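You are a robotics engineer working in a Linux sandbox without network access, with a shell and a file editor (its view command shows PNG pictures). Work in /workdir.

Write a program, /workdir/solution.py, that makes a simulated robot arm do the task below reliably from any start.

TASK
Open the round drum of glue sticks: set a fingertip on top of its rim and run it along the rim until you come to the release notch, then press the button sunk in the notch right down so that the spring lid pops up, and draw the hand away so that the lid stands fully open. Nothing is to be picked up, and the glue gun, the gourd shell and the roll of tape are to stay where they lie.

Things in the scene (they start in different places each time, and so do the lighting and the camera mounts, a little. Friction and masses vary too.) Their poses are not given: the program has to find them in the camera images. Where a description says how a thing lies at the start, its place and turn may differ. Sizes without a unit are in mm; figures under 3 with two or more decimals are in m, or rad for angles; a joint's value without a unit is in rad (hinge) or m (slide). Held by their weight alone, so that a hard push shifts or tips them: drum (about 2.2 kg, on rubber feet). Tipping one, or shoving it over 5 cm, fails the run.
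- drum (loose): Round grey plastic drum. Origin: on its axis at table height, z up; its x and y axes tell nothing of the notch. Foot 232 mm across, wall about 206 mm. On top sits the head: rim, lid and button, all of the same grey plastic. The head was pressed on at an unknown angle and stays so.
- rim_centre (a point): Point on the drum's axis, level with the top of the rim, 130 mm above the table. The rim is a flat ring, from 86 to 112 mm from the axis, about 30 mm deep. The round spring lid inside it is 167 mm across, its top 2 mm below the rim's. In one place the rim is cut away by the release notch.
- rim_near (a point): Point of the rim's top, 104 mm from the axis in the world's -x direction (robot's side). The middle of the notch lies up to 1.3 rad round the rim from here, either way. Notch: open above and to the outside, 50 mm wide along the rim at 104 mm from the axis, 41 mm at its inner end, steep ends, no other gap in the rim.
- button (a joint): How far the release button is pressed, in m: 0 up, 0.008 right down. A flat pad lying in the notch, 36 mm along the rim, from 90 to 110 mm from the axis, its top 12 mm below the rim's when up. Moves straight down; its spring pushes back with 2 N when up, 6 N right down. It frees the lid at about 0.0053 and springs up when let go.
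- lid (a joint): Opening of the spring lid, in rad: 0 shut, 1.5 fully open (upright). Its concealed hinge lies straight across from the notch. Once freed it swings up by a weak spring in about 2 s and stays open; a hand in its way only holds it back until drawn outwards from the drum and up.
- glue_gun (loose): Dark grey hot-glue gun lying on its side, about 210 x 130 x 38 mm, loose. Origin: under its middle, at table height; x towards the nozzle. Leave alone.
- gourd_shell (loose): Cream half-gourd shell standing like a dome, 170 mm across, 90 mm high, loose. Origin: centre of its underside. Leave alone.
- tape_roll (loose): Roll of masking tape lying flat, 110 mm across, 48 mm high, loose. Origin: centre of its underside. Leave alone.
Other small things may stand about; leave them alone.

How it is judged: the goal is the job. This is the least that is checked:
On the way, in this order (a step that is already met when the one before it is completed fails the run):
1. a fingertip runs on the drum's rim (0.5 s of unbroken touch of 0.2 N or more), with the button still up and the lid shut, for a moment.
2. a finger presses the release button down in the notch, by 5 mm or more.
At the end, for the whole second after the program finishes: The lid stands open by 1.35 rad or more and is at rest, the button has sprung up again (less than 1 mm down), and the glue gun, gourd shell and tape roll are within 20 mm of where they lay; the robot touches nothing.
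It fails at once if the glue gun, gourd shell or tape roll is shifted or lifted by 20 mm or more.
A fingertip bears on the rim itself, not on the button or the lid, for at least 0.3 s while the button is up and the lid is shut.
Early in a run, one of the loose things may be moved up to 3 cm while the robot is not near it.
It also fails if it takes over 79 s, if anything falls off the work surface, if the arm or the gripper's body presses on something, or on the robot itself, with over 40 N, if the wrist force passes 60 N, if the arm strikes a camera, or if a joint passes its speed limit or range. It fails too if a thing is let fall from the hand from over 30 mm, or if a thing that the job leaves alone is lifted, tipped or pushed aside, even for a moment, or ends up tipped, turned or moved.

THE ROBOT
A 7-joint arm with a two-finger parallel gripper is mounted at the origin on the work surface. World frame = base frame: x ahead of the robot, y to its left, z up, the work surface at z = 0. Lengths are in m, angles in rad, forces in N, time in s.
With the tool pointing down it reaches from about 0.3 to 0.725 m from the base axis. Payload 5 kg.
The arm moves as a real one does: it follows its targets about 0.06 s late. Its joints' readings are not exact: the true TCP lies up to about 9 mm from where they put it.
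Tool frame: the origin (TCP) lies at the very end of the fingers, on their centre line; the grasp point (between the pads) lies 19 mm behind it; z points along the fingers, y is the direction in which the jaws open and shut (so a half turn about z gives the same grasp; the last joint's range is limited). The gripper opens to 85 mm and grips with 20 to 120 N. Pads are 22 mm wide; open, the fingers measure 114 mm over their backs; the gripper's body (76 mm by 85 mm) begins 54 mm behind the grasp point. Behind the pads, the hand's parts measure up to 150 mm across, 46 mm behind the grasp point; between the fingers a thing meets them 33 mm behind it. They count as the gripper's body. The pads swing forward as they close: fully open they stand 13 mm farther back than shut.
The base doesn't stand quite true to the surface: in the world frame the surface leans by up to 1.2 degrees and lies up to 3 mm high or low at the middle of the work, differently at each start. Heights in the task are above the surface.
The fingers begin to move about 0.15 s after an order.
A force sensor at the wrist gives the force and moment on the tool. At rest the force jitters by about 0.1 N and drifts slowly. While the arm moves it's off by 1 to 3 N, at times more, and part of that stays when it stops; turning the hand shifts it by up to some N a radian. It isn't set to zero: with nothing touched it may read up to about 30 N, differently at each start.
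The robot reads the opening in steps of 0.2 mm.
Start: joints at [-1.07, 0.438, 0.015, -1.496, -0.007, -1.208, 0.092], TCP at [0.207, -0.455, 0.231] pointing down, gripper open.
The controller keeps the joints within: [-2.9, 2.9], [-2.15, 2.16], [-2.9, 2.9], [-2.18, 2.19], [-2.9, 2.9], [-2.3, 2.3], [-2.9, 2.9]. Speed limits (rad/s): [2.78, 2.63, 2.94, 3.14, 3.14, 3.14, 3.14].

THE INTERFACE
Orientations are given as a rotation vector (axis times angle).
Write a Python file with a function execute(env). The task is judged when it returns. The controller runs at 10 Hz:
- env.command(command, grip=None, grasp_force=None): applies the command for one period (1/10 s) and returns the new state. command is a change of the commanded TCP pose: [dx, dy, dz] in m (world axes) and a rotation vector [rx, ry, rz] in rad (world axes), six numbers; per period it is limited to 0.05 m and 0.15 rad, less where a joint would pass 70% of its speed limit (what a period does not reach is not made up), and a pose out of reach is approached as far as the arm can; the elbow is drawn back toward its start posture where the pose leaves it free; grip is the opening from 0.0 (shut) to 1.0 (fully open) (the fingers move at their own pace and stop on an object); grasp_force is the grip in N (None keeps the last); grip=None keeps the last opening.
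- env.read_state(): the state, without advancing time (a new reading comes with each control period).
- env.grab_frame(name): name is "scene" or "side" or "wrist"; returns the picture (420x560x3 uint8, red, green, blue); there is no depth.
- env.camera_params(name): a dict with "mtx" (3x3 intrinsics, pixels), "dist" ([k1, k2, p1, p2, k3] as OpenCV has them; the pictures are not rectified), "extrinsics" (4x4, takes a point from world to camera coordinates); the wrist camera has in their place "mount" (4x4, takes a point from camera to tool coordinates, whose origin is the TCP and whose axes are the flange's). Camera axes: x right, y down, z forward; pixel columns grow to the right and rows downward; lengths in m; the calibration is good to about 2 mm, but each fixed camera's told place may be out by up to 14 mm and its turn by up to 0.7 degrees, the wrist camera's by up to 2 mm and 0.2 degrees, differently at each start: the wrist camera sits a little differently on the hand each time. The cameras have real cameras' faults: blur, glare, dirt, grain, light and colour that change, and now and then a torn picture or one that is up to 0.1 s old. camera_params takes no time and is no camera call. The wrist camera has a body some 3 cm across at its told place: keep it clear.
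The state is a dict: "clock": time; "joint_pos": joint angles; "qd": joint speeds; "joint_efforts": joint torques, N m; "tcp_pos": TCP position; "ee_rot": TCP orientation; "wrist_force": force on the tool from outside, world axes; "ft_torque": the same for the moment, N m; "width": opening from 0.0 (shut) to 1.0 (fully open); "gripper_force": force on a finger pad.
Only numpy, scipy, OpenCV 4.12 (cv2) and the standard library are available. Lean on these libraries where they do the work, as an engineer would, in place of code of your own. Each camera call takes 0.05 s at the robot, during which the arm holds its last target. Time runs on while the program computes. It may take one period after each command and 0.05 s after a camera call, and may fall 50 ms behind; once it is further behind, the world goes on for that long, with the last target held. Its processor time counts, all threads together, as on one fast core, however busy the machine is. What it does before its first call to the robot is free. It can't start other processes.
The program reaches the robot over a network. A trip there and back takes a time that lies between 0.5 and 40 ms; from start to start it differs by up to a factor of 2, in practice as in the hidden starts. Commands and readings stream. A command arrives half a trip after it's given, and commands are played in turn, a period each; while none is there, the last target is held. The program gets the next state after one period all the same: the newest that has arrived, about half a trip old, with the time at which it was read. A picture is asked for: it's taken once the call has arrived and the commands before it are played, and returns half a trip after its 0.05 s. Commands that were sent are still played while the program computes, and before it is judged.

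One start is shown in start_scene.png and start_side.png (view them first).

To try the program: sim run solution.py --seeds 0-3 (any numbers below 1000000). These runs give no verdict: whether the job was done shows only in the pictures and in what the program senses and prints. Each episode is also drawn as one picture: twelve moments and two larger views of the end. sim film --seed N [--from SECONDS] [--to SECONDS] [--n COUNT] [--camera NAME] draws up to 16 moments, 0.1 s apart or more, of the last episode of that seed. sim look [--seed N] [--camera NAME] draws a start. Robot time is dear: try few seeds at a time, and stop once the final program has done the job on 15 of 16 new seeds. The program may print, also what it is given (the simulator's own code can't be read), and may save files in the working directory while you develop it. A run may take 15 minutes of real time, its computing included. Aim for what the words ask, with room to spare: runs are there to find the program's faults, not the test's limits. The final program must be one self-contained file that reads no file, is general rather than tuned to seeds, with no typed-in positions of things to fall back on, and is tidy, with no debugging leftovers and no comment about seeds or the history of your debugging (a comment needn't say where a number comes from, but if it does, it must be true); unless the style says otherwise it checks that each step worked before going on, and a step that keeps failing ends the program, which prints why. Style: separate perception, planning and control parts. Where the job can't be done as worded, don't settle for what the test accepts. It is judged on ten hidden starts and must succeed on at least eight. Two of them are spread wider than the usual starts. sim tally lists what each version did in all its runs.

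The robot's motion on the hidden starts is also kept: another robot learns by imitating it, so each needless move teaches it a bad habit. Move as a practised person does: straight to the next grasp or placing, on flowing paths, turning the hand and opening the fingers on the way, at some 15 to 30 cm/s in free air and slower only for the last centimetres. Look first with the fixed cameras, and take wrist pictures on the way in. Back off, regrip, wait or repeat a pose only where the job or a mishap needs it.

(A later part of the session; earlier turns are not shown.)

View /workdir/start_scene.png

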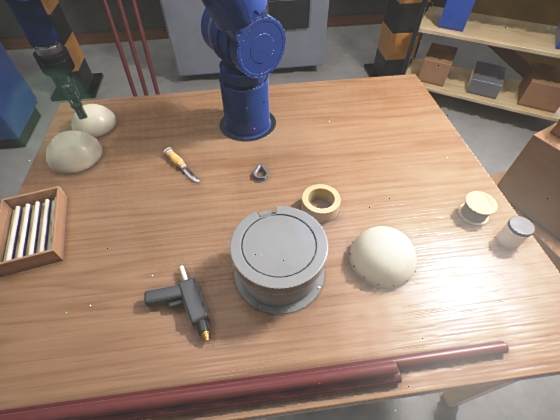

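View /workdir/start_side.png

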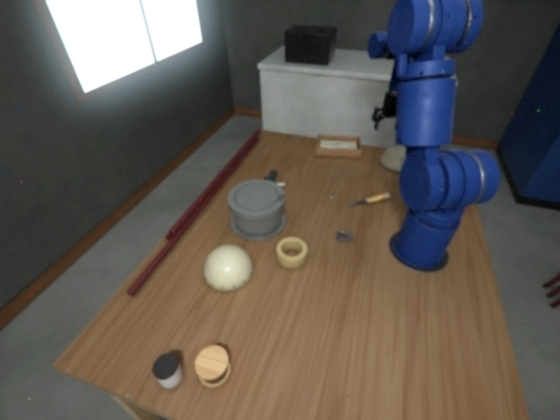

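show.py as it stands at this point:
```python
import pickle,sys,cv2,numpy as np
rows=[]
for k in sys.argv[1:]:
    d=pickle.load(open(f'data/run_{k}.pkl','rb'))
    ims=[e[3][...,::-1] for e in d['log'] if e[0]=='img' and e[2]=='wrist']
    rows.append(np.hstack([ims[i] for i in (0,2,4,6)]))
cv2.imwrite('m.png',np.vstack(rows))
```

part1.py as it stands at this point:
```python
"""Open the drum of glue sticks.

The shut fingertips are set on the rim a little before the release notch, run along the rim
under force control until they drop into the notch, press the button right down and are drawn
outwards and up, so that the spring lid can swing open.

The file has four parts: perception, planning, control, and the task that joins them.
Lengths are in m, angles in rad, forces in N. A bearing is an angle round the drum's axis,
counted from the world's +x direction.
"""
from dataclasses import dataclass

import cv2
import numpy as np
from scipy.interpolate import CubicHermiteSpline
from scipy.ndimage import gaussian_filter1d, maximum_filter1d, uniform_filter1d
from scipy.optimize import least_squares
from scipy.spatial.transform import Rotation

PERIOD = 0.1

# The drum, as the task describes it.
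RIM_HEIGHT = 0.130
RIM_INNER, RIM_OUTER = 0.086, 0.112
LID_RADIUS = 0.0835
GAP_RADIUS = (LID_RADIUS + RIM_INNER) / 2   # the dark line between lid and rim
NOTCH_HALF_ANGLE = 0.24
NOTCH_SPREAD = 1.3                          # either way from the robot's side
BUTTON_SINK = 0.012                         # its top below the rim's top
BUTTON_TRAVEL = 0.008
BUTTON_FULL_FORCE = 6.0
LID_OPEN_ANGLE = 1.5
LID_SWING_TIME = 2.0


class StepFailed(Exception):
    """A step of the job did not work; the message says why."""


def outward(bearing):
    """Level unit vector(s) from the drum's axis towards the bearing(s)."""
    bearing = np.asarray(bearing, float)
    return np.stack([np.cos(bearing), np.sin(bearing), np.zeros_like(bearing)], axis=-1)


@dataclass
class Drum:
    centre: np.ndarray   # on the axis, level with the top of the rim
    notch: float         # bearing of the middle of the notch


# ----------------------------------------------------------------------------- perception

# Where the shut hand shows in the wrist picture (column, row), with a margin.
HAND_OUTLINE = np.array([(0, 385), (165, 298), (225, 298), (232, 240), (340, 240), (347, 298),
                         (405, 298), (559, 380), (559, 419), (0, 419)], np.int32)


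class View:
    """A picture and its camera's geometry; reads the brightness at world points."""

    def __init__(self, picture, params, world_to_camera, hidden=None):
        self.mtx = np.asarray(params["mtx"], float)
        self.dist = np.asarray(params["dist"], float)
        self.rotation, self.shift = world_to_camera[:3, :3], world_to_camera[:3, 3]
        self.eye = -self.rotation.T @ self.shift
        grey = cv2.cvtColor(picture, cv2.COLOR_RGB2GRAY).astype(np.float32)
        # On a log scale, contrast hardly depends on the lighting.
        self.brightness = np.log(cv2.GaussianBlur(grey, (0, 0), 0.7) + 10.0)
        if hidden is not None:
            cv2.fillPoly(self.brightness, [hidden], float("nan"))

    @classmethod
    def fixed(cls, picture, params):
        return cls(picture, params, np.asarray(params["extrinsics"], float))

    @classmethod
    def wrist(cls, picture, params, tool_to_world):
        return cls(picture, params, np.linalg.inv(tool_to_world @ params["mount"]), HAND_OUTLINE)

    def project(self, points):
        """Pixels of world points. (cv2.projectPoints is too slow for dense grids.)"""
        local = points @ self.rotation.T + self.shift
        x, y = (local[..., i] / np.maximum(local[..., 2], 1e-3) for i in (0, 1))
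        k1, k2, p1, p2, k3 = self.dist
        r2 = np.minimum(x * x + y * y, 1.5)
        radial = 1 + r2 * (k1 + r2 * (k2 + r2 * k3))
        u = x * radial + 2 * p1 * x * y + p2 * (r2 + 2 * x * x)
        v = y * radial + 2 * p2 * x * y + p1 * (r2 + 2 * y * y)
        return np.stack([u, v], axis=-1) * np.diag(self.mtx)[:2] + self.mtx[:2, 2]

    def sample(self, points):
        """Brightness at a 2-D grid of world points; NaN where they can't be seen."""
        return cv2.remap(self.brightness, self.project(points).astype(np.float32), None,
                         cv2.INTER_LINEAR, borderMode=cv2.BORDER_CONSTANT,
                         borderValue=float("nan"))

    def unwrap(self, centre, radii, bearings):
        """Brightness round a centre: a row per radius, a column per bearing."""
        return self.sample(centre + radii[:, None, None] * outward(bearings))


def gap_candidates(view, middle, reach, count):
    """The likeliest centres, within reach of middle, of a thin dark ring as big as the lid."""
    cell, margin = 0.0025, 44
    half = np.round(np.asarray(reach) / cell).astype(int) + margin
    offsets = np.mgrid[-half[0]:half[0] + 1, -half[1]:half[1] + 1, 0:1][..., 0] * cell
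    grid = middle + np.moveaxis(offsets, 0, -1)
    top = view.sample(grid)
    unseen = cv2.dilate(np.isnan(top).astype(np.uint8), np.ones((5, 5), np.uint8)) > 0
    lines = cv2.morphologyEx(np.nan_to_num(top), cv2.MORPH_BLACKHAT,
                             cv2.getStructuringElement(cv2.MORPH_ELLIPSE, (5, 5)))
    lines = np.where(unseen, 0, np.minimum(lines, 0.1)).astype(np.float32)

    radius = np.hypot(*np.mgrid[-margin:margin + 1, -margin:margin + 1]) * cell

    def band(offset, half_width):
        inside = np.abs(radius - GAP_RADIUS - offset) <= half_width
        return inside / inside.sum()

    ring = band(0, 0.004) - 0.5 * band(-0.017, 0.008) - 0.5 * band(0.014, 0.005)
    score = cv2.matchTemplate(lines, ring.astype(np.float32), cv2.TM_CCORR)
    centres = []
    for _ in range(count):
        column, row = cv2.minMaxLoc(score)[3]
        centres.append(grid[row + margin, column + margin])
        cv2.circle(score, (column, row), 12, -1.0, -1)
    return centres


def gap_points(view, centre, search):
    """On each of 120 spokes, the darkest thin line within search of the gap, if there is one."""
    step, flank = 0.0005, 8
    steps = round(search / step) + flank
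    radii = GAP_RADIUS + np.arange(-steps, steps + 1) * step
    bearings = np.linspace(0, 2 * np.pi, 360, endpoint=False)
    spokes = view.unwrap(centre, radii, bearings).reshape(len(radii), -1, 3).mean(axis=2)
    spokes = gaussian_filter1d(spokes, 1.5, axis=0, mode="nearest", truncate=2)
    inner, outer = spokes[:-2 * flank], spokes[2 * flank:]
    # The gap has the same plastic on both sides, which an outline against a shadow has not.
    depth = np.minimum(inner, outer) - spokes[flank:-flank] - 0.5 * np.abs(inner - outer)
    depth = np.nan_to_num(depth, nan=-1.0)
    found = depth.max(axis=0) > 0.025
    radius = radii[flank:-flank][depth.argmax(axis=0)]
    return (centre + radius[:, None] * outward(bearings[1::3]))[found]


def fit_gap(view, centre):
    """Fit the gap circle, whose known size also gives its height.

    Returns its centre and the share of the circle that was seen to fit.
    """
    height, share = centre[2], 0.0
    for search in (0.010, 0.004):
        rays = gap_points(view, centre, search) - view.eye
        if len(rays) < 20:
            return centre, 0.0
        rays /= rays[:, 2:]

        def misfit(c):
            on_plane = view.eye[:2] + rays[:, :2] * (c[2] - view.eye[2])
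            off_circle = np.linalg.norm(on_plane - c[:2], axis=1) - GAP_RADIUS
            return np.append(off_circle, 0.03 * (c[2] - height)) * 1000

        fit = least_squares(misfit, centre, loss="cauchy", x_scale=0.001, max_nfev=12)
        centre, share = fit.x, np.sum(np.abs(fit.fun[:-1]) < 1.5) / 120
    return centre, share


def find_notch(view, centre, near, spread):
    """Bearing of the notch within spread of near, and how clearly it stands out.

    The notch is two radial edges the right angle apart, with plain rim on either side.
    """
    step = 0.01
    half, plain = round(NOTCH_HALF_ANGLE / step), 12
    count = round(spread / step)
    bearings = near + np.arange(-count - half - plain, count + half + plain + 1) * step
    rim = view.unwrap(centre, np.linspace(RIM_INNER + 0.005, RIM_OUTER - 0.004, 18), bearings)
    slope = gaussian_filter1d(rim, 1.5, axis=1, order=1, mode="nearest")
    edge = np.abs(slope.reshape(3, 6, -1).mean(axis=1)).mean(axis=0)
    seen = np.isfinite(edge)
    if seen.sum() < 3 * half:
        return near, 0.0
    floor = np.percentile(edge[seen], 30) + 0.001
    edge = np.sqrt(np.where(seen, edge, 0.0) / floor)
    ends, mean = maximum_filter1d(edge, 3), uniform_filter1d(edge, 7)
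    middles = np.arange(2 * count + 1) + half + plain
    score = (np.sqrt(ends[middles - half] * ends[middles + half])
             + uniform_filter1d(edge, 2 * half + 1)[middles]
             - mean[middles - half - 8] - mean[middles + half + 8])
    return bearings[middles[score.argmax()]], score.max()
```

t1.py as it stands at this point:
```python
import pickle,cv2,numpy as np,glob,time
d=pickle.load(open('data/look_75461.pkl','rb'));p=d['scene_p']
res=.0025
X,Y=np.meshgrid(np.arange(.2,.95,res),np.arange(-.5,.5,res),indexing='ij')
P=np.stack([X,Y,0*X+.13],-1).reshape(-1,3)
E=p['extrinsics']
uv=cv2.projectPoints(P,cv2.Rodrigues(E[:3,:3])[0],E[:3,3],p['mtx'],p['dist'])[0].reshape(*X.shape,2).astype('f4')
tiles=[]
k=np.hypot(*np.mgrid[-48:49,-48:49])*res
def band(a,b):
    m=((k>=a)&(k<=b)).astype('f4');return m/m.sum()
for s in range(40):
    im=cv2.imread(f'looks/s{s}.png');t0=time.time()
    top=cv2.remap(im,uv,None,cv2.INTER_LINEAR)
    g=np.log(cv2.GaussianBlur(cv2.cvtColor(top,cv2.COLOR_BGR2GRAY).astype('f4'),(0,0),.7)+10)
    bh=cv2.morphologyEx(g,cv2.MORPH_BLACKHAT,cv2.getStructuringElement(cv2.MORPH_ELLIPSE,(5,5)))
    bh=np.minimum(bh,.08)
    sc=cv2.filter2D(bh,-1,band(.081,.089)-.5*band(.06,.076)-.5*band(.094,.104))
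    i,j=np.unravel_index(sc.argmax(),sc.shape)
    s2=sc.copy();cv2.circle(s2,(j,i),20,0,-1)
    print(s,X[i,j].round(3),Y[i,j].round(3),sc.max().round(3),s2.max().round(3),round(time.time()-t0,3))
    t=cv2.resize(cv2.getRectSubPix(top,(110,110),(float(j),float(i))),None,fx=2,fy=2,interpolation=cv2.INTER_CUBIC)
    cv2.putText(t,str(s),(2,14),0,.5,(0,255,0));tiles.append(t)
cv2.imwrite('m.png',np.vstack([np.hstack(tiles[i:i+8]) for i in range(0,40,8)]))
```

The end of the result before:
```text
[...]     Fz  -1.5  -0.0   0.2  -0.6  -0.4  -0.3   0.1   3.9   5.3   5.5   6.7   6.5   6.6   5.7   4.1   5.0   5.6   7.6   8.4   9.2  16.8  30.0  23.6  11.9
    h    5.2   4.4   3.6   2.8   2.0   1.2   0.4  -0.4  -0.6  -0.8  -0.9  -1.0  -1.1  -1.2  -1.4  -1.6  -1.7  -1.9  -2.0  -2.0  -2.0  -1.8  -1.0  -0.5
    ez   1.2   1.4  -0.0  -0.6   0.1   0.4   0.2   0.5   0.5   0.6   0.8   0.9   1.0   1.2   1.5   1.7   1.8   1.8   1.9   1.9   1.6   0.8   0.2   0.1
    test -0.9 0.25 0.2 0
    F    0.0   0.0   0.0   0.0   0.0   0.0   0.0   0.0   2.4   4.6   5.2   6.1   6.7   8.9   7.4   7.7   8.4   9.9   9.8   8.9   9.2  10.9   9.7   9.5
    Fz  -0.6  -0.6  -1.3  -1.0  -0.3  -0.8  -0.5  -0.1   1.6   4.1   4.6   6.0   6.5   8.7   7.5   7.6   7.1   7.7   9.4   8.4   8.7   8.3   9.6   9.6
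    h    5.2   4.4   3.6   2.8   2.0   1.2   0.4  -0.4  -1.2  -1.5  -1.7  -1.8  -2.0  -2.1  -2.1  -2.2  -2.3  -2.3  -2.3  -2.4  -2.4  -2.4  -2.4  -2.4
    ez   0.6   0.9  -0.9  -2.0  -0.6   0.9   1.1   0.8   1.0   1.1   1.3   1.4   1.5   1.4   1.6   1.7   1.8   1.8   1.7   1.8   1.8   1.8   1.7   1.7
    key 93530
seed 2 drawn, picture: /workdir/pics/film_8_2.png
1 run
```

```bash
cd /workdir; cat > part3.py <<'E'


class DrumTracker:
    """Joins wrist sightings, so that one torn or late picture can't mislead the hand."""

    def __init__(self, drum):
        self.drum = drum
        self.centres, self.notches = [], []

    def add(self, view):
        sighting = drum_in_wrist_view(view, self.drum)
        if sighting is None:
            return
        drum, clarity = sighting
        self.centres.append(drum.centre)
        if clarity >= CLEAR_NOTCH:
            self.notches.append((clarity, drum.notch))
        self.drum = Drum(np.median(self.centres[-3:], axis=0),
                         max(self.notches)[1] if self.notches else self.drum.notch)

    @property
    def sure(self):
        """Whether the notch was seen and two recent sightings agree on the centre."""
        if len(self.centres) < 2 or not self.notches:
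            return False
        return pdist(self.centres[-3:]).min() < 0.005


# ------------------------------------------------------------------------------- planning

UP = np.array([0.0, 0.0, 1.0])
TIP_HALF_WIDTH = 0.011       # of the pads; this side of the fingertips lies across the rim
HAND_LENGTH = 0.36           # from the TCP to the wrist's bending joint
WRIST_REACH = (0.35, 0.69)   # that joint's usable distance from the base axis, low over the table
LEAN = 0.14                  # outwards, which takes the hand and its camera out of the lid's sweep

CRUISE_SPEED, TURN_SPEED = 0.28, 1.1
RUN_ANGLE, RUN_SPEED = 1.1, 0.045     # the glide onto the rim and the run along it
RUN_RADIUS, PRESS_RADIUS = 0.105, 0.114   # where the fingertips' lowest edge goes
GLIDE_HEIGHT, GLIDE_SINK_SPEED = 0.006, 0.008


def smoothstep(x):
    x = np.clip(x, 0.0, 1.0)
    return x * x * (3 - 2 * x)


def progress(duration, speed_up, slow_down):
    """Share of the way, from 0 to 1, at each period of a move with eased ends."""
    t = (np.arange(round(duration / PERIOD)) + 0.5) * PERIOD
    speed = smoothstep(t / speed_up) * smoothstep((t[-1] + PERIOD / 2 - t) / slow_down)
    return np.cumsum(speed) / speed.sum()


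def hand_rotation(bearing, lean):
    """Fingers down and leaning outwards, the camera on the drum's side of the hand."""
    z = -np.cos(lean) * UP - np.sin(lean) * outward(bearing)
    x = np.sin(lean) * UP - np.cos(lean) * outward(bearing)
    return Rotation.from_matrix(np.column_stack([x, np.cross(z, x), z]))


def swing_between(start, end, share):
    """A point on the way from start to end that swings round the robot's base."""
    (r0, a0), (r1, a1) = ((np.hypot(p[0], p[1]), np.arctan2(p[1], p[0])) for p in (start, end))
    height = start[2] + share * (end[2] - start[2])
    return (r0 + share * (r1 - r0)) * outward(a0 + share * (a1 - a0)) + height * UP


def turn_between(start, end, share):
    return Rotation.from_rotvec(share * (end * start.inv()).as_rotvec()) * start


@dataclass
class RimRun:
    """The hand's poses round the rim to the notch; it keeps one orientation throughout."""

    drum: Drum
    sense: float   # +1 anticlockwise, -1 clockwise, seen from above
    lean: float

    @classmethod
    def plan(cls, drum):
        """Choose the side to come from.

        A joint that reverses sticks for a moment and breaks the touch, so the run should not
        pass the rim's point nearest the base. Drawing the finger towards that point is gentler
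        than pushing it away, and is chosen unless it would start far round or out of reach.
        """
        at_notch = drum.centre + (PRESS_RADIUS - TIP_HALF_WIDTH) * outward(drum.notch)
        lean = np.clip((np.hypot(*at_notch[:2]) - WRIST_REACH[0]) / HAND_LENGTH, 0.03, LEAN)
        aside = drum.notch - np.pi - np.arctan2(drum.centre[1], drum.centre[0])
        inwards = cls(drum, -np.copysign(1.0, aside), lean)
        wrist = inwards.position(RUN_ANGLE, 0.0) - HAND_LENGTH * inwards.rotation.apply(UP)
        if abs(aside) < RUN_ANGLE and np.hypot(*wrist[:2]) < WRIST_REACH[1]:
            return inwards
        return cls(drum, -inwards.sense, lean)

    @property
    def rotation(self):
        return hand_rotation(self.drum.notch, self.lean)

    def position(self, to_go, height):
        """The TCP when the fingertips are to_go rad short of the notch and height over the rim.

        Once over the notch they move out a little, clear of the lid's edge.
        """
        radius = RUN_RADIUS + (PRESS_RADIUS - RUN_RADIUS) * smoothstep(1 - to_go / 0.2)
        edge = self.drum.centre + radius * outward(self.drum.notch - self.sense * to_go)
        return edge + height * UP + self.rotation.apply([TIP_HALF_WIDTH, 0, 0])

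    def way_out(self, start):
        """Positions from start outwards and up, leaving the lid and the rim behind."""
        out = np.clip(np.hypot(*start[:2]) - 0.33, 0.02, 0.05) * outward(self.drum.notch)
        return [start + share * (out + 0.10 * UP) for share in progress(0.9, 0.3, 0.5)]


class Approach:
    """One flowing move from a pose at rest into the glide onto the rim."""

    DESCENT, DESCENT_AFTER_SWING = 13, 6   # periods

    def __init__(self, position, rotation, run):
        self.start, self.start_rotation, self.run = position, rotation, run
        goal = run.position(RUN_ANGLE, 0.0)
        way = np.array([swing_between(position, goal, s) for s in np.linspace(0, 1, 10)])
        length = np.linalg.norm(np.diff(way[:, :2], axis=0), axis=1).sum()
        turn = (run.rotation * rotation.inv()).magnitude()
        self.shares = progress(max(length / CRUISE_SPEED, turn / TURN_SPEED, 0.8) + 0.75, 0.6, 0.9)
        self.periods = len(self.shares) + self.DESCENT_AFTER_SWING

    def steer(self, drum, left):
        """Shift the goal part of the way to a new estimate; all of it when no period is left."""
        share, old = 2 / (left + 2), self.run.drum
        self.run.drum = Drum(old.centre + share * (drum.centre - old.centre),
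                             old.notch + share * (drum.notch - old.notch))

    def pose(self, left):
        """The pose when so many periods are left until the glide begins."""
        share = self.shares[min(self.periods - left, len(self.shares)) - 1]
        early = min(left, self.DESCENT_AFTER_SWING) * PERIOD
        goal = self.run.position(RUN_ANGLE + early * RUN_SPEED / RUN_RADIUS,
                                 GLIDE_HEIGHT + early * GLIDE_SINK_SPEED)
        position = swing_between(self.start, goal, share)
        position[2] = goal[2] + (self.start[2] - goal[2]) * smoothstep(left / self.DESCENT)
        return position, turn_between(self.start_rotation, self.run.rotation, share)


# -------------------------------------------------------------------------------- control

TOUCH_FORCE, RUN_FORCE, BOTTOM_FORCE, JAM_FORCE = 0.5, 9.0, 8.0, 40.0


class Robot:
    """The arm with its fingers shut, driven by absolute poses, and its cameras."""

    def __init__(self, env):
        self.env = env
        self.cameras = {name: env.camera_params(name) for name in ("scene", "side", "wrist")}
        self.state = env.read_state()
        self.target = self.position
        self.target_rotation = Rotation.from_rotvec(self.state["ee_rot"])
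        self.free_force = np.array(self.state["wrist_force"])

    @property
    def position(self):
        return np.array(self.state["tcp_pos"])

    @property
    def tip_force(self):
        """What the two pads bear together. Unlike the wrist's reading, it has no offset."""
        return 2 * self.state["gripper_force"]

    @property
    def wrist_force(self):
        return np.linalg.norm(self.state["wrist_force"] - self.free_force)

    def step(self, position, rotation=None):
        """Command a pose for one period."""
        rotation = self.target_rotation if rotation is None else rotation
        turn = (rotation * self.target_rotation.inv()).as_rotvec()
        self.state = self.env.command(np.r_[position - self.target, turn], grip=0.0)
        self.target, self.target_rotation = position, rotation

    def wait(self, duration):
        for _ in range(round(duration / PERIOD)):
            self.step(self.target)

    def fixed_view(self, name):
        return View.fixed(self.env.grab_frame(name), self.cameras[name])

    def wrist_view(self):
        """A wrist picture, placed by the poses read just before and just after it."""
        before = self.state
        picture = self.env.grab_frame("wrist")
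        after = self.state = self.env.read_state()
        share = 1 - 0.05 / max(after["clock"] - before["clock"], 0.05)
        pose = np.eye(4)
        pose[:3, :3] = turn_between(Rotation.from_rotvec(before["ee_rot"]),
                                    Rotation.from_rotvec(after["ee_rot"]), share).as_matrix()
        pose[:3, 3] = (1 - share) * np.array(before["tcp_pos"]) + share * self.position
        return View.wrist(picture, self.cameras["wrist"], pose)


def approach_rim(robot, run):
    """Swing over to the rim and down into the glide, correcting the run by wrist pictures."""
    path = Approach(robot.target, robot.target_rotation, run)
    tracker = DrumTracker(run.drum)
    for left in reversed(range(path.periods)):
        path.steer(tracker.drum, left)
        robot.step(*path.pose(left))
        if left in (10, 7) or (left == 5 and not tracker.sure):
            tracker.add(robot.wrist_view())
        if left == 5 and not tracker.sure:
            for _ in range(3):
                robot.wait(0.2)
                tracker.add(robot.wrist_view())
                if tracker.sure:
                    break
            else:
                raise StepFailed("the wrist camera did not make out the rim and its notch")
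        if left < 5 and robot.tip_force > TOUCH_FORCE:
            raise StepFailed("the fingertips met the drum sooner than expected")


def run_along_rim(robot, run):
    """Glide onto the rim and follow it into the notch. Returns the TCP's height on the rim."""
    to_go, height = RUN_ANGLE, GLIDE_HEIGHT
    unbroken = longest = 0
    rim_level = None
    while to_go > 0:
        force = robot.tip_force
        if max(force, robot.wrist_force) > JAM_FORCE:
            raise StepFailed("the fingertips jammed on the rim")
        unbroken = unbroken + 1 if force > TOUCH_FORCE else 0
        longest = max(longest, unbroken)
        if force > RUN_FORCE / 3 and to_go > NOTCH_HALF_ANGLE - 0.06:
            rim_level = robot.position[2]
        # Sink at the glide's rate while nothing is felt, ever more gently near the wanted force.
        height += np.interp(force, [0, RUN_FORCE / 2, RUN_FORCE, JAM_FORCE],
                            [-GLIDE_SINK_SPEED, -0.002, 0, 0.012]) * PERIOD
        speed = min(RUN_SPEED, 0.01 + 4 * to_go * RUN_RADIUS)
        to_go = max(to_go - speed * PERIOD / RUN_RADIUS, 0.0)
        robot.step(run.position(to_go, height))
    if longest * PERIOD < 0.75 or rim_level is None:
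        raise StepFailed("the fingertips did not keep touch with the rim")
    if robot.tip_force > RUN_FORCE / 3 and robot.position[2] > rim_level - BUTTON_SINK / 2:
        raise StepFailed("no notch was felt where it was seen")
    return rim_level


def press_button(robot, rim_level):
    """Go down the notch until the button is felt to reach the end of its travel."""
    bottom = rim_level - BUTTON_SINK - BUTTON_TRAVEL
    for _ in range(40):
        above = robot.position[2] - bottom
        if robot.tip_force > BOTTOM_FORCE and above < 0.001:
            return
        if max(robot.tip_force, robot.wrist_force) > 2 * BOTTOM_FORCE:
            raise StepFailed(f"the press was blocked {above * 1000:.0f} mm short")
        if above < -0.005:
            break
        speed = np.clip(3.0 * above - 0.003, 0.006, 0.035)
        robot.step(robot.target - speed * PERIOD * UP)
    raise StepFailed("the button was not felt in the notch")


def draw_away(robot, run):
    for position in run.way_out(robot.target):
        robot.step(position)
E
cat > part4.py <<'E'


def execute(env):
    robot = Robot(env)
    drum, clarity = drum_in_fixed_view(robot.fixed_view("scene"))
    run = RimRun.plan(drum)
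    try:
        approach_rim(robot, run)
        press_button(robot, run_along_rim(robot, run))
    except StepFailed as e:
        print(e)
    draw_away(robot, run)
    for k in range(6):
        for n in ('scene','side','wrist'): env.grab_frame(n)
        robot.wait(.2)
E
python3 - <<'E'
s=open('/workdir/part1.py').read()
s=s.replace("from scipy.interpolate import CubicHermiteSpline\n","").replace("from scipy.spatial.transform","from scipy.spatial.distance import pdist\nfrom scipy.spatial.transform")
s=s.replace("# Where the shut hand","CLEAR_NOTCH = 3.0   # the least score of find_notch that is believed\n\n# Where the shut hand")
open('/workdir/part1.py','w').write(s)
s=open('/workdir/rec.py').read()
if '_dbg' not in s:
    s+='''
_dbg={}
_a=drum_in_wrist_view
def drum_in_wrist_view(v,e):
    r=_a(v,e); print(' wrist',None if r is None else ((r[0].centre*1000).round(1),round(r[0].notch-np.pi,2),round(r[1],1))); return r
_b=drum_in_fixed_view
def drum_in_fixed_view(v):
    r=_b(v); print(' scene',None if r is None else ((r[0].centre*1000).round(1),round(r[0].notch-np.pi,2),round(r[1],1))); return r
def _trace(f):
    def g(robot,*a):
        L=robot.env.log;n=len(L)
        if f.__name__=='run_along_rim':
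            _dbg['run']=r=a[0];print(' sense',r.sense,'lean %.2f aside %.2f D %.3f'%(r.lean,r.drum.notch-np.pi-np.arctan2(*r.drum.centre[1::-1]),np.hypot(*r.drum.centre[:2])))
        try: return f(robot,*a)
        finally:
            S=[e[1] for e in L[n:] if e[0]=='cmd'];r=_dbg['run'];p=r.position(0,0)
            print(' ',f.__name__,'ends %.1f'%robot.state['clock'],'err rad %.1f tan %.1f'%tuple((robot.position-p)@outward(r.drum.notch+k)*1e3 for k in(0,np.pi/2)),'q4 %.2f'%robot.state['joint_pos'][3])
            print('   F',' '.join('%4.1f'%(2*s['gripper_force']) for s in S))
            if f.__name__=='draw_away': print('   W',' '.join('%4.1f'%np.linalg.norm(s['wrist_force']-robot.free_force) for s in S))
            else: print('   z',' '.join('%4.1f'%((s['tcp_pos'][2]-p[2])*1e3) for s in S))
    return g
run_along_rim=_trace(run_along_rim);press_button=_trace(press_button);draw_away=_trace(draw_away)
'''
open('/workdir/rec.py','w').write(s)
E
mkdir -p old; mv data/run_* old/; cat part[1-4].py rec.py > dev.py; sim run dev.py --seeds 2,3
```

```text
seed 2: stopped at 5.01 s: the program stopped with an error, or used up its computing time (5.01 s, 0.05 s of it while the program computed)
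  peaks (forces smoothed over 0.04 s; joint_speed as a share of its limit): {'wrist_N': 1.75, 'joint_speed': 0.14}
  printed:
    Traceback (most recent call last):
      File "/workdir/dev.py", line 518, in execute
        try: _execute(r)
             ~~~~~~~~^^^
      File "/workdir/dev.py", line 498, in execute
        draw_away(robot, run)
        ~~~~~~~~~^^^^^^^^^^^^
      File "/workdir/dev.py", line 539, in g
        S=[e[1] for e in L[n:] if e[0]=='cmd'];r=_dbg['run'];p=r.position(0,0)
                                                 ~~~~^^^^^^^
    KeyError: 'run'
     scene (array([568.1,  46.7, 130. ]), np.float64(0.65), np.float32(6.4))
     wrist (array([571.2,  46.7, 127.6]), 0.0, 0.0)
     wrist (array([570.6,  46.2, 126.2]), 0.0, 0.0)
     wrist (array([570.2,  46. , 125.4]), 0.0, 0.0)
     wrist (array([570.9,  46. , 126.1]), 0.0, 0.0)
     wrist (array([571. ,  46.5, 125.5]), 0.0, 0.0)
     wrist (array([570.9,  46.4, 126.2]), 0.0, 0.0)
    the wrist camera did not make out the rim and its notch
    key 93530
seed 3: stopped at 4.56 s: the program stopped with an error, or used up its computing time (4.56 s)
  peaks (forces smoothed over 0.04 s; joint_speed as a share of its limit): {'wrist_N': 1.48, 'joint_speed': 0.21}
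  printed:
    Traceback (most recent call last):
      File "/workdir/dev.py", line 518, in execute
        try: _execute(r)
             ~~~~~~~~^^^
      File "/workdir/dev.py", line 498, in execute
        draw_away(robot, run)
        ~~~~~~~~~^^^^^^^^^^^^
      File "/workdir/dev.py", line 539, in g
        S=[e[1] for e in L[n:] if e[0]=='cmd'];r=_dbg['run'];p=r.position(0,0)
                                                 ~~~~^^^^^^^
    KeyError: 'run'
     scene (array([ 659.8, -135.2,  130. ]), np.float64(-1.25), np.float32(6.4))
     wrist (array([ 656.1, -131. ,  126.5]), np.float64(0.61), np.float32(0.8))
     wrist (array([ 655.7, -130.4,  126.7]), np.float64(0.51), np.float32(1.3))
     wrist (array([ 655.7, -130.4,  125.7]), np.float64(0.52), np.float32(1.6))
     wrist (array([ 656.3, -131.1,  124.4]), np.float64(0.48), np.float32(1.5))
     wrist (array([ 656.5, -131.1,  123.6]), np.float64(0.5), np.float32(1.5))
     wrist (array([ 656. , -130.8,  126.2]), np.float64(0.5), np.float32(1.6))
    the wrist camera did not make out the rim and its notch
    key 47516
seed 2 drawn, picture: /workdir/pics/film_10_2.png
seed 3 drawn, picture: /workdir/pics/film_10_3.png
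2 run
```

```bash
cd /workdir; cat > show.py <<'E'
import pickle,sys,cv2,numpy as np
rows=[]
idx=[int(i) for i in sys.argv[2].split(',')]
for k in sys.argv[3:]:
    d=pickle.load(open(f'data/run_{k}.pkl','rb'))
    ims=[e[3][...,::-1] for e in d['log'] if e[0]=='img' and e[2]==sys.argv[1]]
    rows.append(np.hstack([ims[i] for i in idx]))
cv2.imwrite('m.png',np.vstack(rows))
E
python3 show.py wrist 0,1,2 93530 47516
```

View /workdir/m.png

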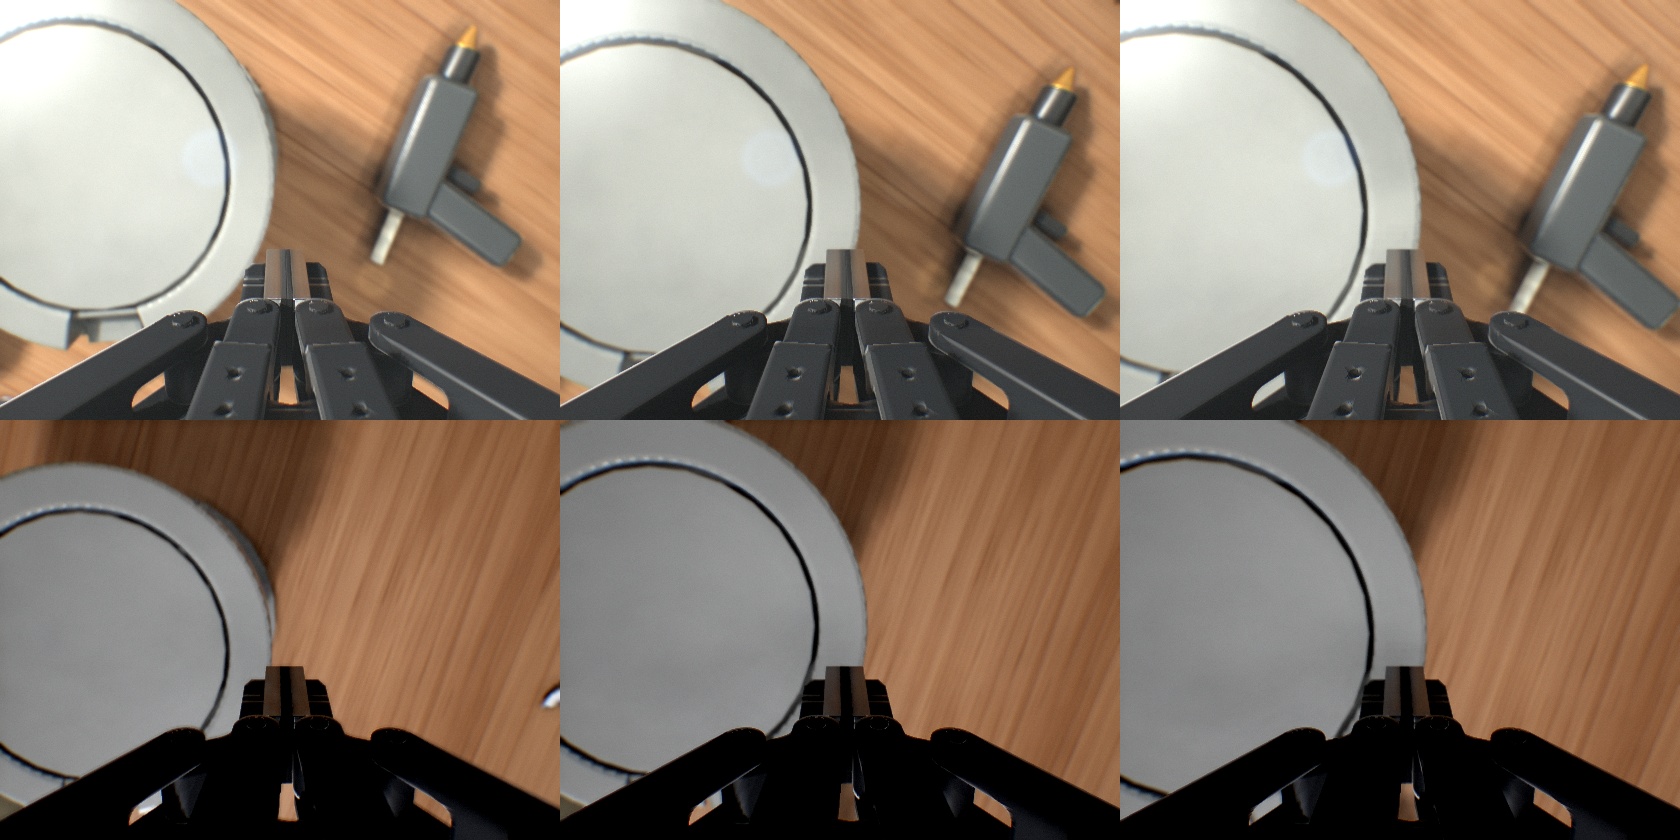

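```bash
cd /workdir; python3 - <<'E'
s=open('part3.py').read()
a=s.index("def hand_rotation");b=s.index("# -------------------------------------------------------------------------------- control")
s=s[:a]+'''@dataclass
class Pose:
    position: np.ndarray   # of the TCP
    heading: float         # bearing of the hand's camera side; not wrapped, as the wrist can't be
    tilt: np.ndarray       # level rotation vector that leans the hand from pointing down

    @property
    def rotation(self):
        return Rotation.from_rotvec(self.tilt) * Rotation.from_euler("ZX", [self.heading, np.pi])

    def moved(self, shift):
        return replace(self, position=self.position + shift)

    def towards(self, goal, share):
        """A pose on the way to goal, swinging round the robot's base."""
        start, end = (np.array([np.hypot(x, y), np.arctan2(y, x), z])
                      for x, y, z in (self.position, goal.position))
        reach, bearing, height = start + share * (end - start)
        return Pose(reach * outward(bearing) + height * UP,
                    self.heading + share * (goal.heading - self.heading),
                    self.tilt + share * (goal.tilt - self.tilt))

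    def swing_shares(self, goal):
        """The share of the way to goal at each period, at a brisk pace."""
        way = np.array([self.towards(goal, s).position for s in np.linspace(0, 1, 10)])
        length = np.linalg.norm(np.diff(way, axis=0), axis=1).sum()
        turn = abs(goal.heading - self.heading)
        return progress(max(length / CRUISE_SPEED, turn / TURN_SPEED, 0.8) + 0.75, 0.6, 0.9)


@dataclass
class RimRun:
    """The hand's poses round the rim to the notch."""

    drum: Drum
    sense: float   # +1 anticlockwise, -1 clockwise, seen from above
    lean: float

    @classmethod
    def plan(cls, drum):
        """Choose the side to come from.

        A joint that reverses sticks for a moment and breaks the touch, so the run should not
        pass the rim's point nearest the base. Drawing the finger towards that point is gentler
        than pushing it away, and is chosen unless it would start far round or out of reach.
        """
        at_notch = drum.centre + PRESS_RADIUS * outward(drum.notch)
        lean = np.clip((np.hypot(*at_notch[:2]) - WRIST_REACH[0]) / HAND_LENGTH, 0.03, LEAN)
        aside = drum.notch - np.pi - np.arctan2(drum.centre[1], drum.centre[0])
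        inwards = cls(drum, -np.copysign(1.0, aside), lean)
        start = inwards.pose(RUN_ANGLE, 0.0)
        wrist = start.position - HAND_LENGTH * start.rotation.apply(UP)
        if abs(aside) < RUN_ANGLE and np.hypot(*wrist[:2]) < WRIST_REACH[1]:
            return inwards
        return cls(drum, -inwards.sense, lean)

    def pose(self, to_go, height):
        """The hand to_go rad short of the notch, its lowest corner so high over the rim.

        Its lean stays the same. It turns with the rim about its own axis, which keeps the notch
        in the camera's view on the way in. Over the notch it moves out, clear of the lid's edge.
        """
        notch, turn = self.drum.notch, -self.sense * TURN_WITH_RIM * to_go
        radius = RUN_RADIUS + (PRESS_RADIUS - RUN_RADIUS) * smoothstep(1 - to_go / 0.2)
        corner_dip = self.lean * (TIP_HALF_SIZE @ np.abs([np.cos(turn), np.sin(turn)]))
        position = self.drum.centre + radius * outward(notch - self.sense * to_go)
        return Pose(position + (height + corner_dip) * UP, notch - np.pi + turn,
                    self.lean * outward(notch + np.pi / 2))

    def way_out(self, start):
        """Poses from start outwards and up, out of the lid's way."""
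        out = np.clip(np.hypot(*start.position[:2]) - 0.33, 0.02, 0.05) * outward(self.drum.notch)
        return [start.moved(share * (out + 0.10 * UP)) for share in progress(0.9, 0.3, 0.5)]


class Approach:
    """One flowing move from a pose at rest into the glide onto the rim."""

    DESCENT, DESCENT_AFTER_SWING = 13, 6   # periods

    def __init__(self, start, run):
        self.start, self.run = start, run
        self.shares = start.swing_shares(run.pose(RUN_ANGLE, 0.1))
        self.periods = len(self.shares) + self.DESCENT_AFTER_SWING

    def steer(self, drum, left):
        """Shift the goal part of the way to a new estimate; all of it when no period is left."""
        share, old = 2 / (left + 2), self.run.drum
        self.run.drum = Drum(old.centre + share * (drum.centre - old.centre),
                             old.notch + share * (drum.notch - old.notch))

    def pose(self, left):
        """The pose when so many periods are left until the glide begins."""
        early = min(left, 3) * PERIOD
        goal = self.run.pose(RUN_ANGLE + early * RUN_SPEED / RUN_RADIUS,
                             GLIDE_HEIGHT + early * GLIDE_SINK_SPEED)
        pose = self.start.towards(goal, self.shares[min(self.periods - left, len(self.shares)) - 1])
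        high, low = self.start.position[2], goal.position[2]
        pose.position[2] = low + (high - low) * smoothstep(left / self.DESCENT)
        return pose


'''+s[b:]
s=s.replace("TIP_HALF_WIDTH = 0.011       # of the pads; this side of the fingertips lies across the rim","TIP_HALF_SIZE = np.array([0.011, 0.0065])   # of the shut fingertips: across and along the rim")
s=s.replace("RUN_RADIUS, PRESS_RADIUS = 0.105, 0.114   # where the fingertips' lowest edge goes","RUN_RADIUS, PRESS_RADIUS = 0.095, 0.104   # of the TCP; the leaning tips touch 11 mm farther out\nTURN_WITH_RIM = 0.8")
s=s.replace('''        self.target = self.position
        self.target_rotation = Rotation.from_rotvec(self.state["ee_rot"])
''','''        camera_side = Rotation.from_rotvec(self.state["ee_rot"]).apply([1.0, 0.0, 0.0])
        self.target = Pose(self.position, np.arctan2(camera_side[1], camera_side[0]), np.zeros(3))
''')
a=s.index("    def step(");b=s.index("    def wait(")
s=s[:a]+'''    def step(self, pose):
        """Command a pose for one period."""
        turn = (pose.rotation * self.target.rotation.inv()).as_rotvec()
        self.state = self.env.command(np.r_[pose.position - self.target.position, turn], grip=0.0)
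        self.target = pose

'''+s[b:]
s=s.replace('''        pose = np.eye(4)
        pose[:3, :3] = turn_between(Rotation.from_rotvec(before["ee_rot"]),
                                    Rotation.from_rotvec(after["ee_rot"]), share).as_matrix()
''','''        turning = Slerp([0, 1], Rotation.from_rotvec([before["ee_rot"], after["ee_rot"]]))
        pose = np.eye(4)
        pose[:3, :3] = turning(share).as_matrix()
''')
s=s.replace("Approach(robot.target, robot.target_rotation, run)","Approach(robot.target, run)").replace("robot.step(*path.pose(left))","robot.step(path.pose(left))").replace("run.position(to_go, height)","run.pose(to_go, height)").replace("robot.step(robot.target - speed * PERIOD * UP)","robot.step(robot.target.moved(-speed * PERIOD * UP))").replace("for position in run.way_out(robot.target):\n        robot.step(position)","for pose in run.way_out(robot.target):\n        robot.step(pose)")
open('part3.py','w').write(s)
s=open('part1.py').read()
s=s.replace("import dataclass","import dataclass, replace").replace("import Rotation","import Rotation, Slerp")
open('part1.py','w').write(s)
s=open('rec.py').read()
s=s.replace("r=_dbg['run'];p=r.position(0,0)","r=_dbg.get('run') or a[0];p=r.pose(0,0).position")
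open('rec.py','w').write(s)
E
cat part[1-4].py > sol_t.py; cat > t3.py <<'E'
import pickle,itertools,numpy as np,cv2
import sol_t as S
from sol_t import *
wp=pickle.load(open('data/look_75461.pkl','rb'))['wrist_p']
im=np.full((420,560,3),100,np.uint8)
start=Pose(np.array([.2064,-.455,.2308]),-1.145,np.zeros(3))
for k in(.6,.7,.8,.9,1.):
    S.TURN_WITH_RIM=k;res=[]
    for (x,y),d in itertools.product([(.5,0),(.65,0),(.47,.24),(.62,.2),(.47,-.22),(.64,-.18)],np.linspace(-1.3,1.3,11)):
        run=RimRun.plan(Drum(np.array([x,y,.13]),np.pi+d));ap=Approach(start,run);r=[]
        for left in(11,10,9,8,7,6,5,4):
            p=ap.pose(left+1);T=np.eye(4);T[:3,:3]=p.rotation.as_matrix();T[:3,3]=p.position
            v=View.wrist(im,wp,T)
            r.append(np.isfinite(v.unwrap(run.drum.centre,np.array([.091,.108]),np.pi+d+np.linspace(-.34,.34,20))).all())
        res.append(r)
    res=np.array(res);print(k,res.mean(0).round(2),(res[:,1]|res[:,4]).mean())
E
python3 t3.py
```

```text
0.6 [0.32 0.62 0.55 0.   0.   0.   0.   0.  ] 0.6212121212121212
0.7 [0.52 0.64 0.55 0.11 0.   0.   0.   0.  ] 0.6363636363636364
0.8 [0.67 0.68 0.62 0.35 0.   0.   0.   0.  ] 0.6818181818181818
0.9 [0.61 0.76 0.8  0.77 0.29 0.   0.   0.  ] 0.7727272727272727
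1.0 [0.48 0.61 0.82 1.   1.   0.53 0.   0.  ] 1.0
```

```bash
cd /workdir; sed -i 's/for k in(.6,.7,.8,.9,1.)/for k in(1.,1.1,1.2,1.3,1.4)/' t3.py; python3 t3.py; sed -i 's/RUN_ANGLE, RUN_SPEED = 1.1,/RUN_ANGLE, RUN_SPEED = 1.0,/' part3.py; cat part[1-4].py > sol_t.py;  python3 t3.py
```

```text
1.0 [0.48 0.61 0.82 1.   1.   0.53 0.   0.  ] 1.0
1.1 [0.39 0.42 0.41 0.35 0.   0.   0.   0.  ] 0.42424242424242425
1.2 [0.33 0.36 0.21 0.   0.   0.   0.   0.  ] 0.36363636363636365
1.3 [0.36 0.29 0.   0.   0.   0.   0.   0.  ] 0.2878787878787879
1.4 [0.32 0.06 0.   0.   0.   0.   0.   0.  ] 0.06060606060606061
1.0 [0.61 0.82 1.   1.   1.   1.   0.53 0.  ] 1.0
1.1 [0.48 0.64 0.88 1.   1.   1.   1.   0.  ] 1.0
1.2 [0.44 0.52 0.44 0.33 0.   0.   0.   0.  ] 0.5151515151515151
1.3 [0.41 0.35 0.3  0.   0.   0.   0.   0.  ] 0.3484848484848485
1.4 [0.38 0.3  0.   0.   0.   0.   0.   0.  ] 0.30303030303030304
```

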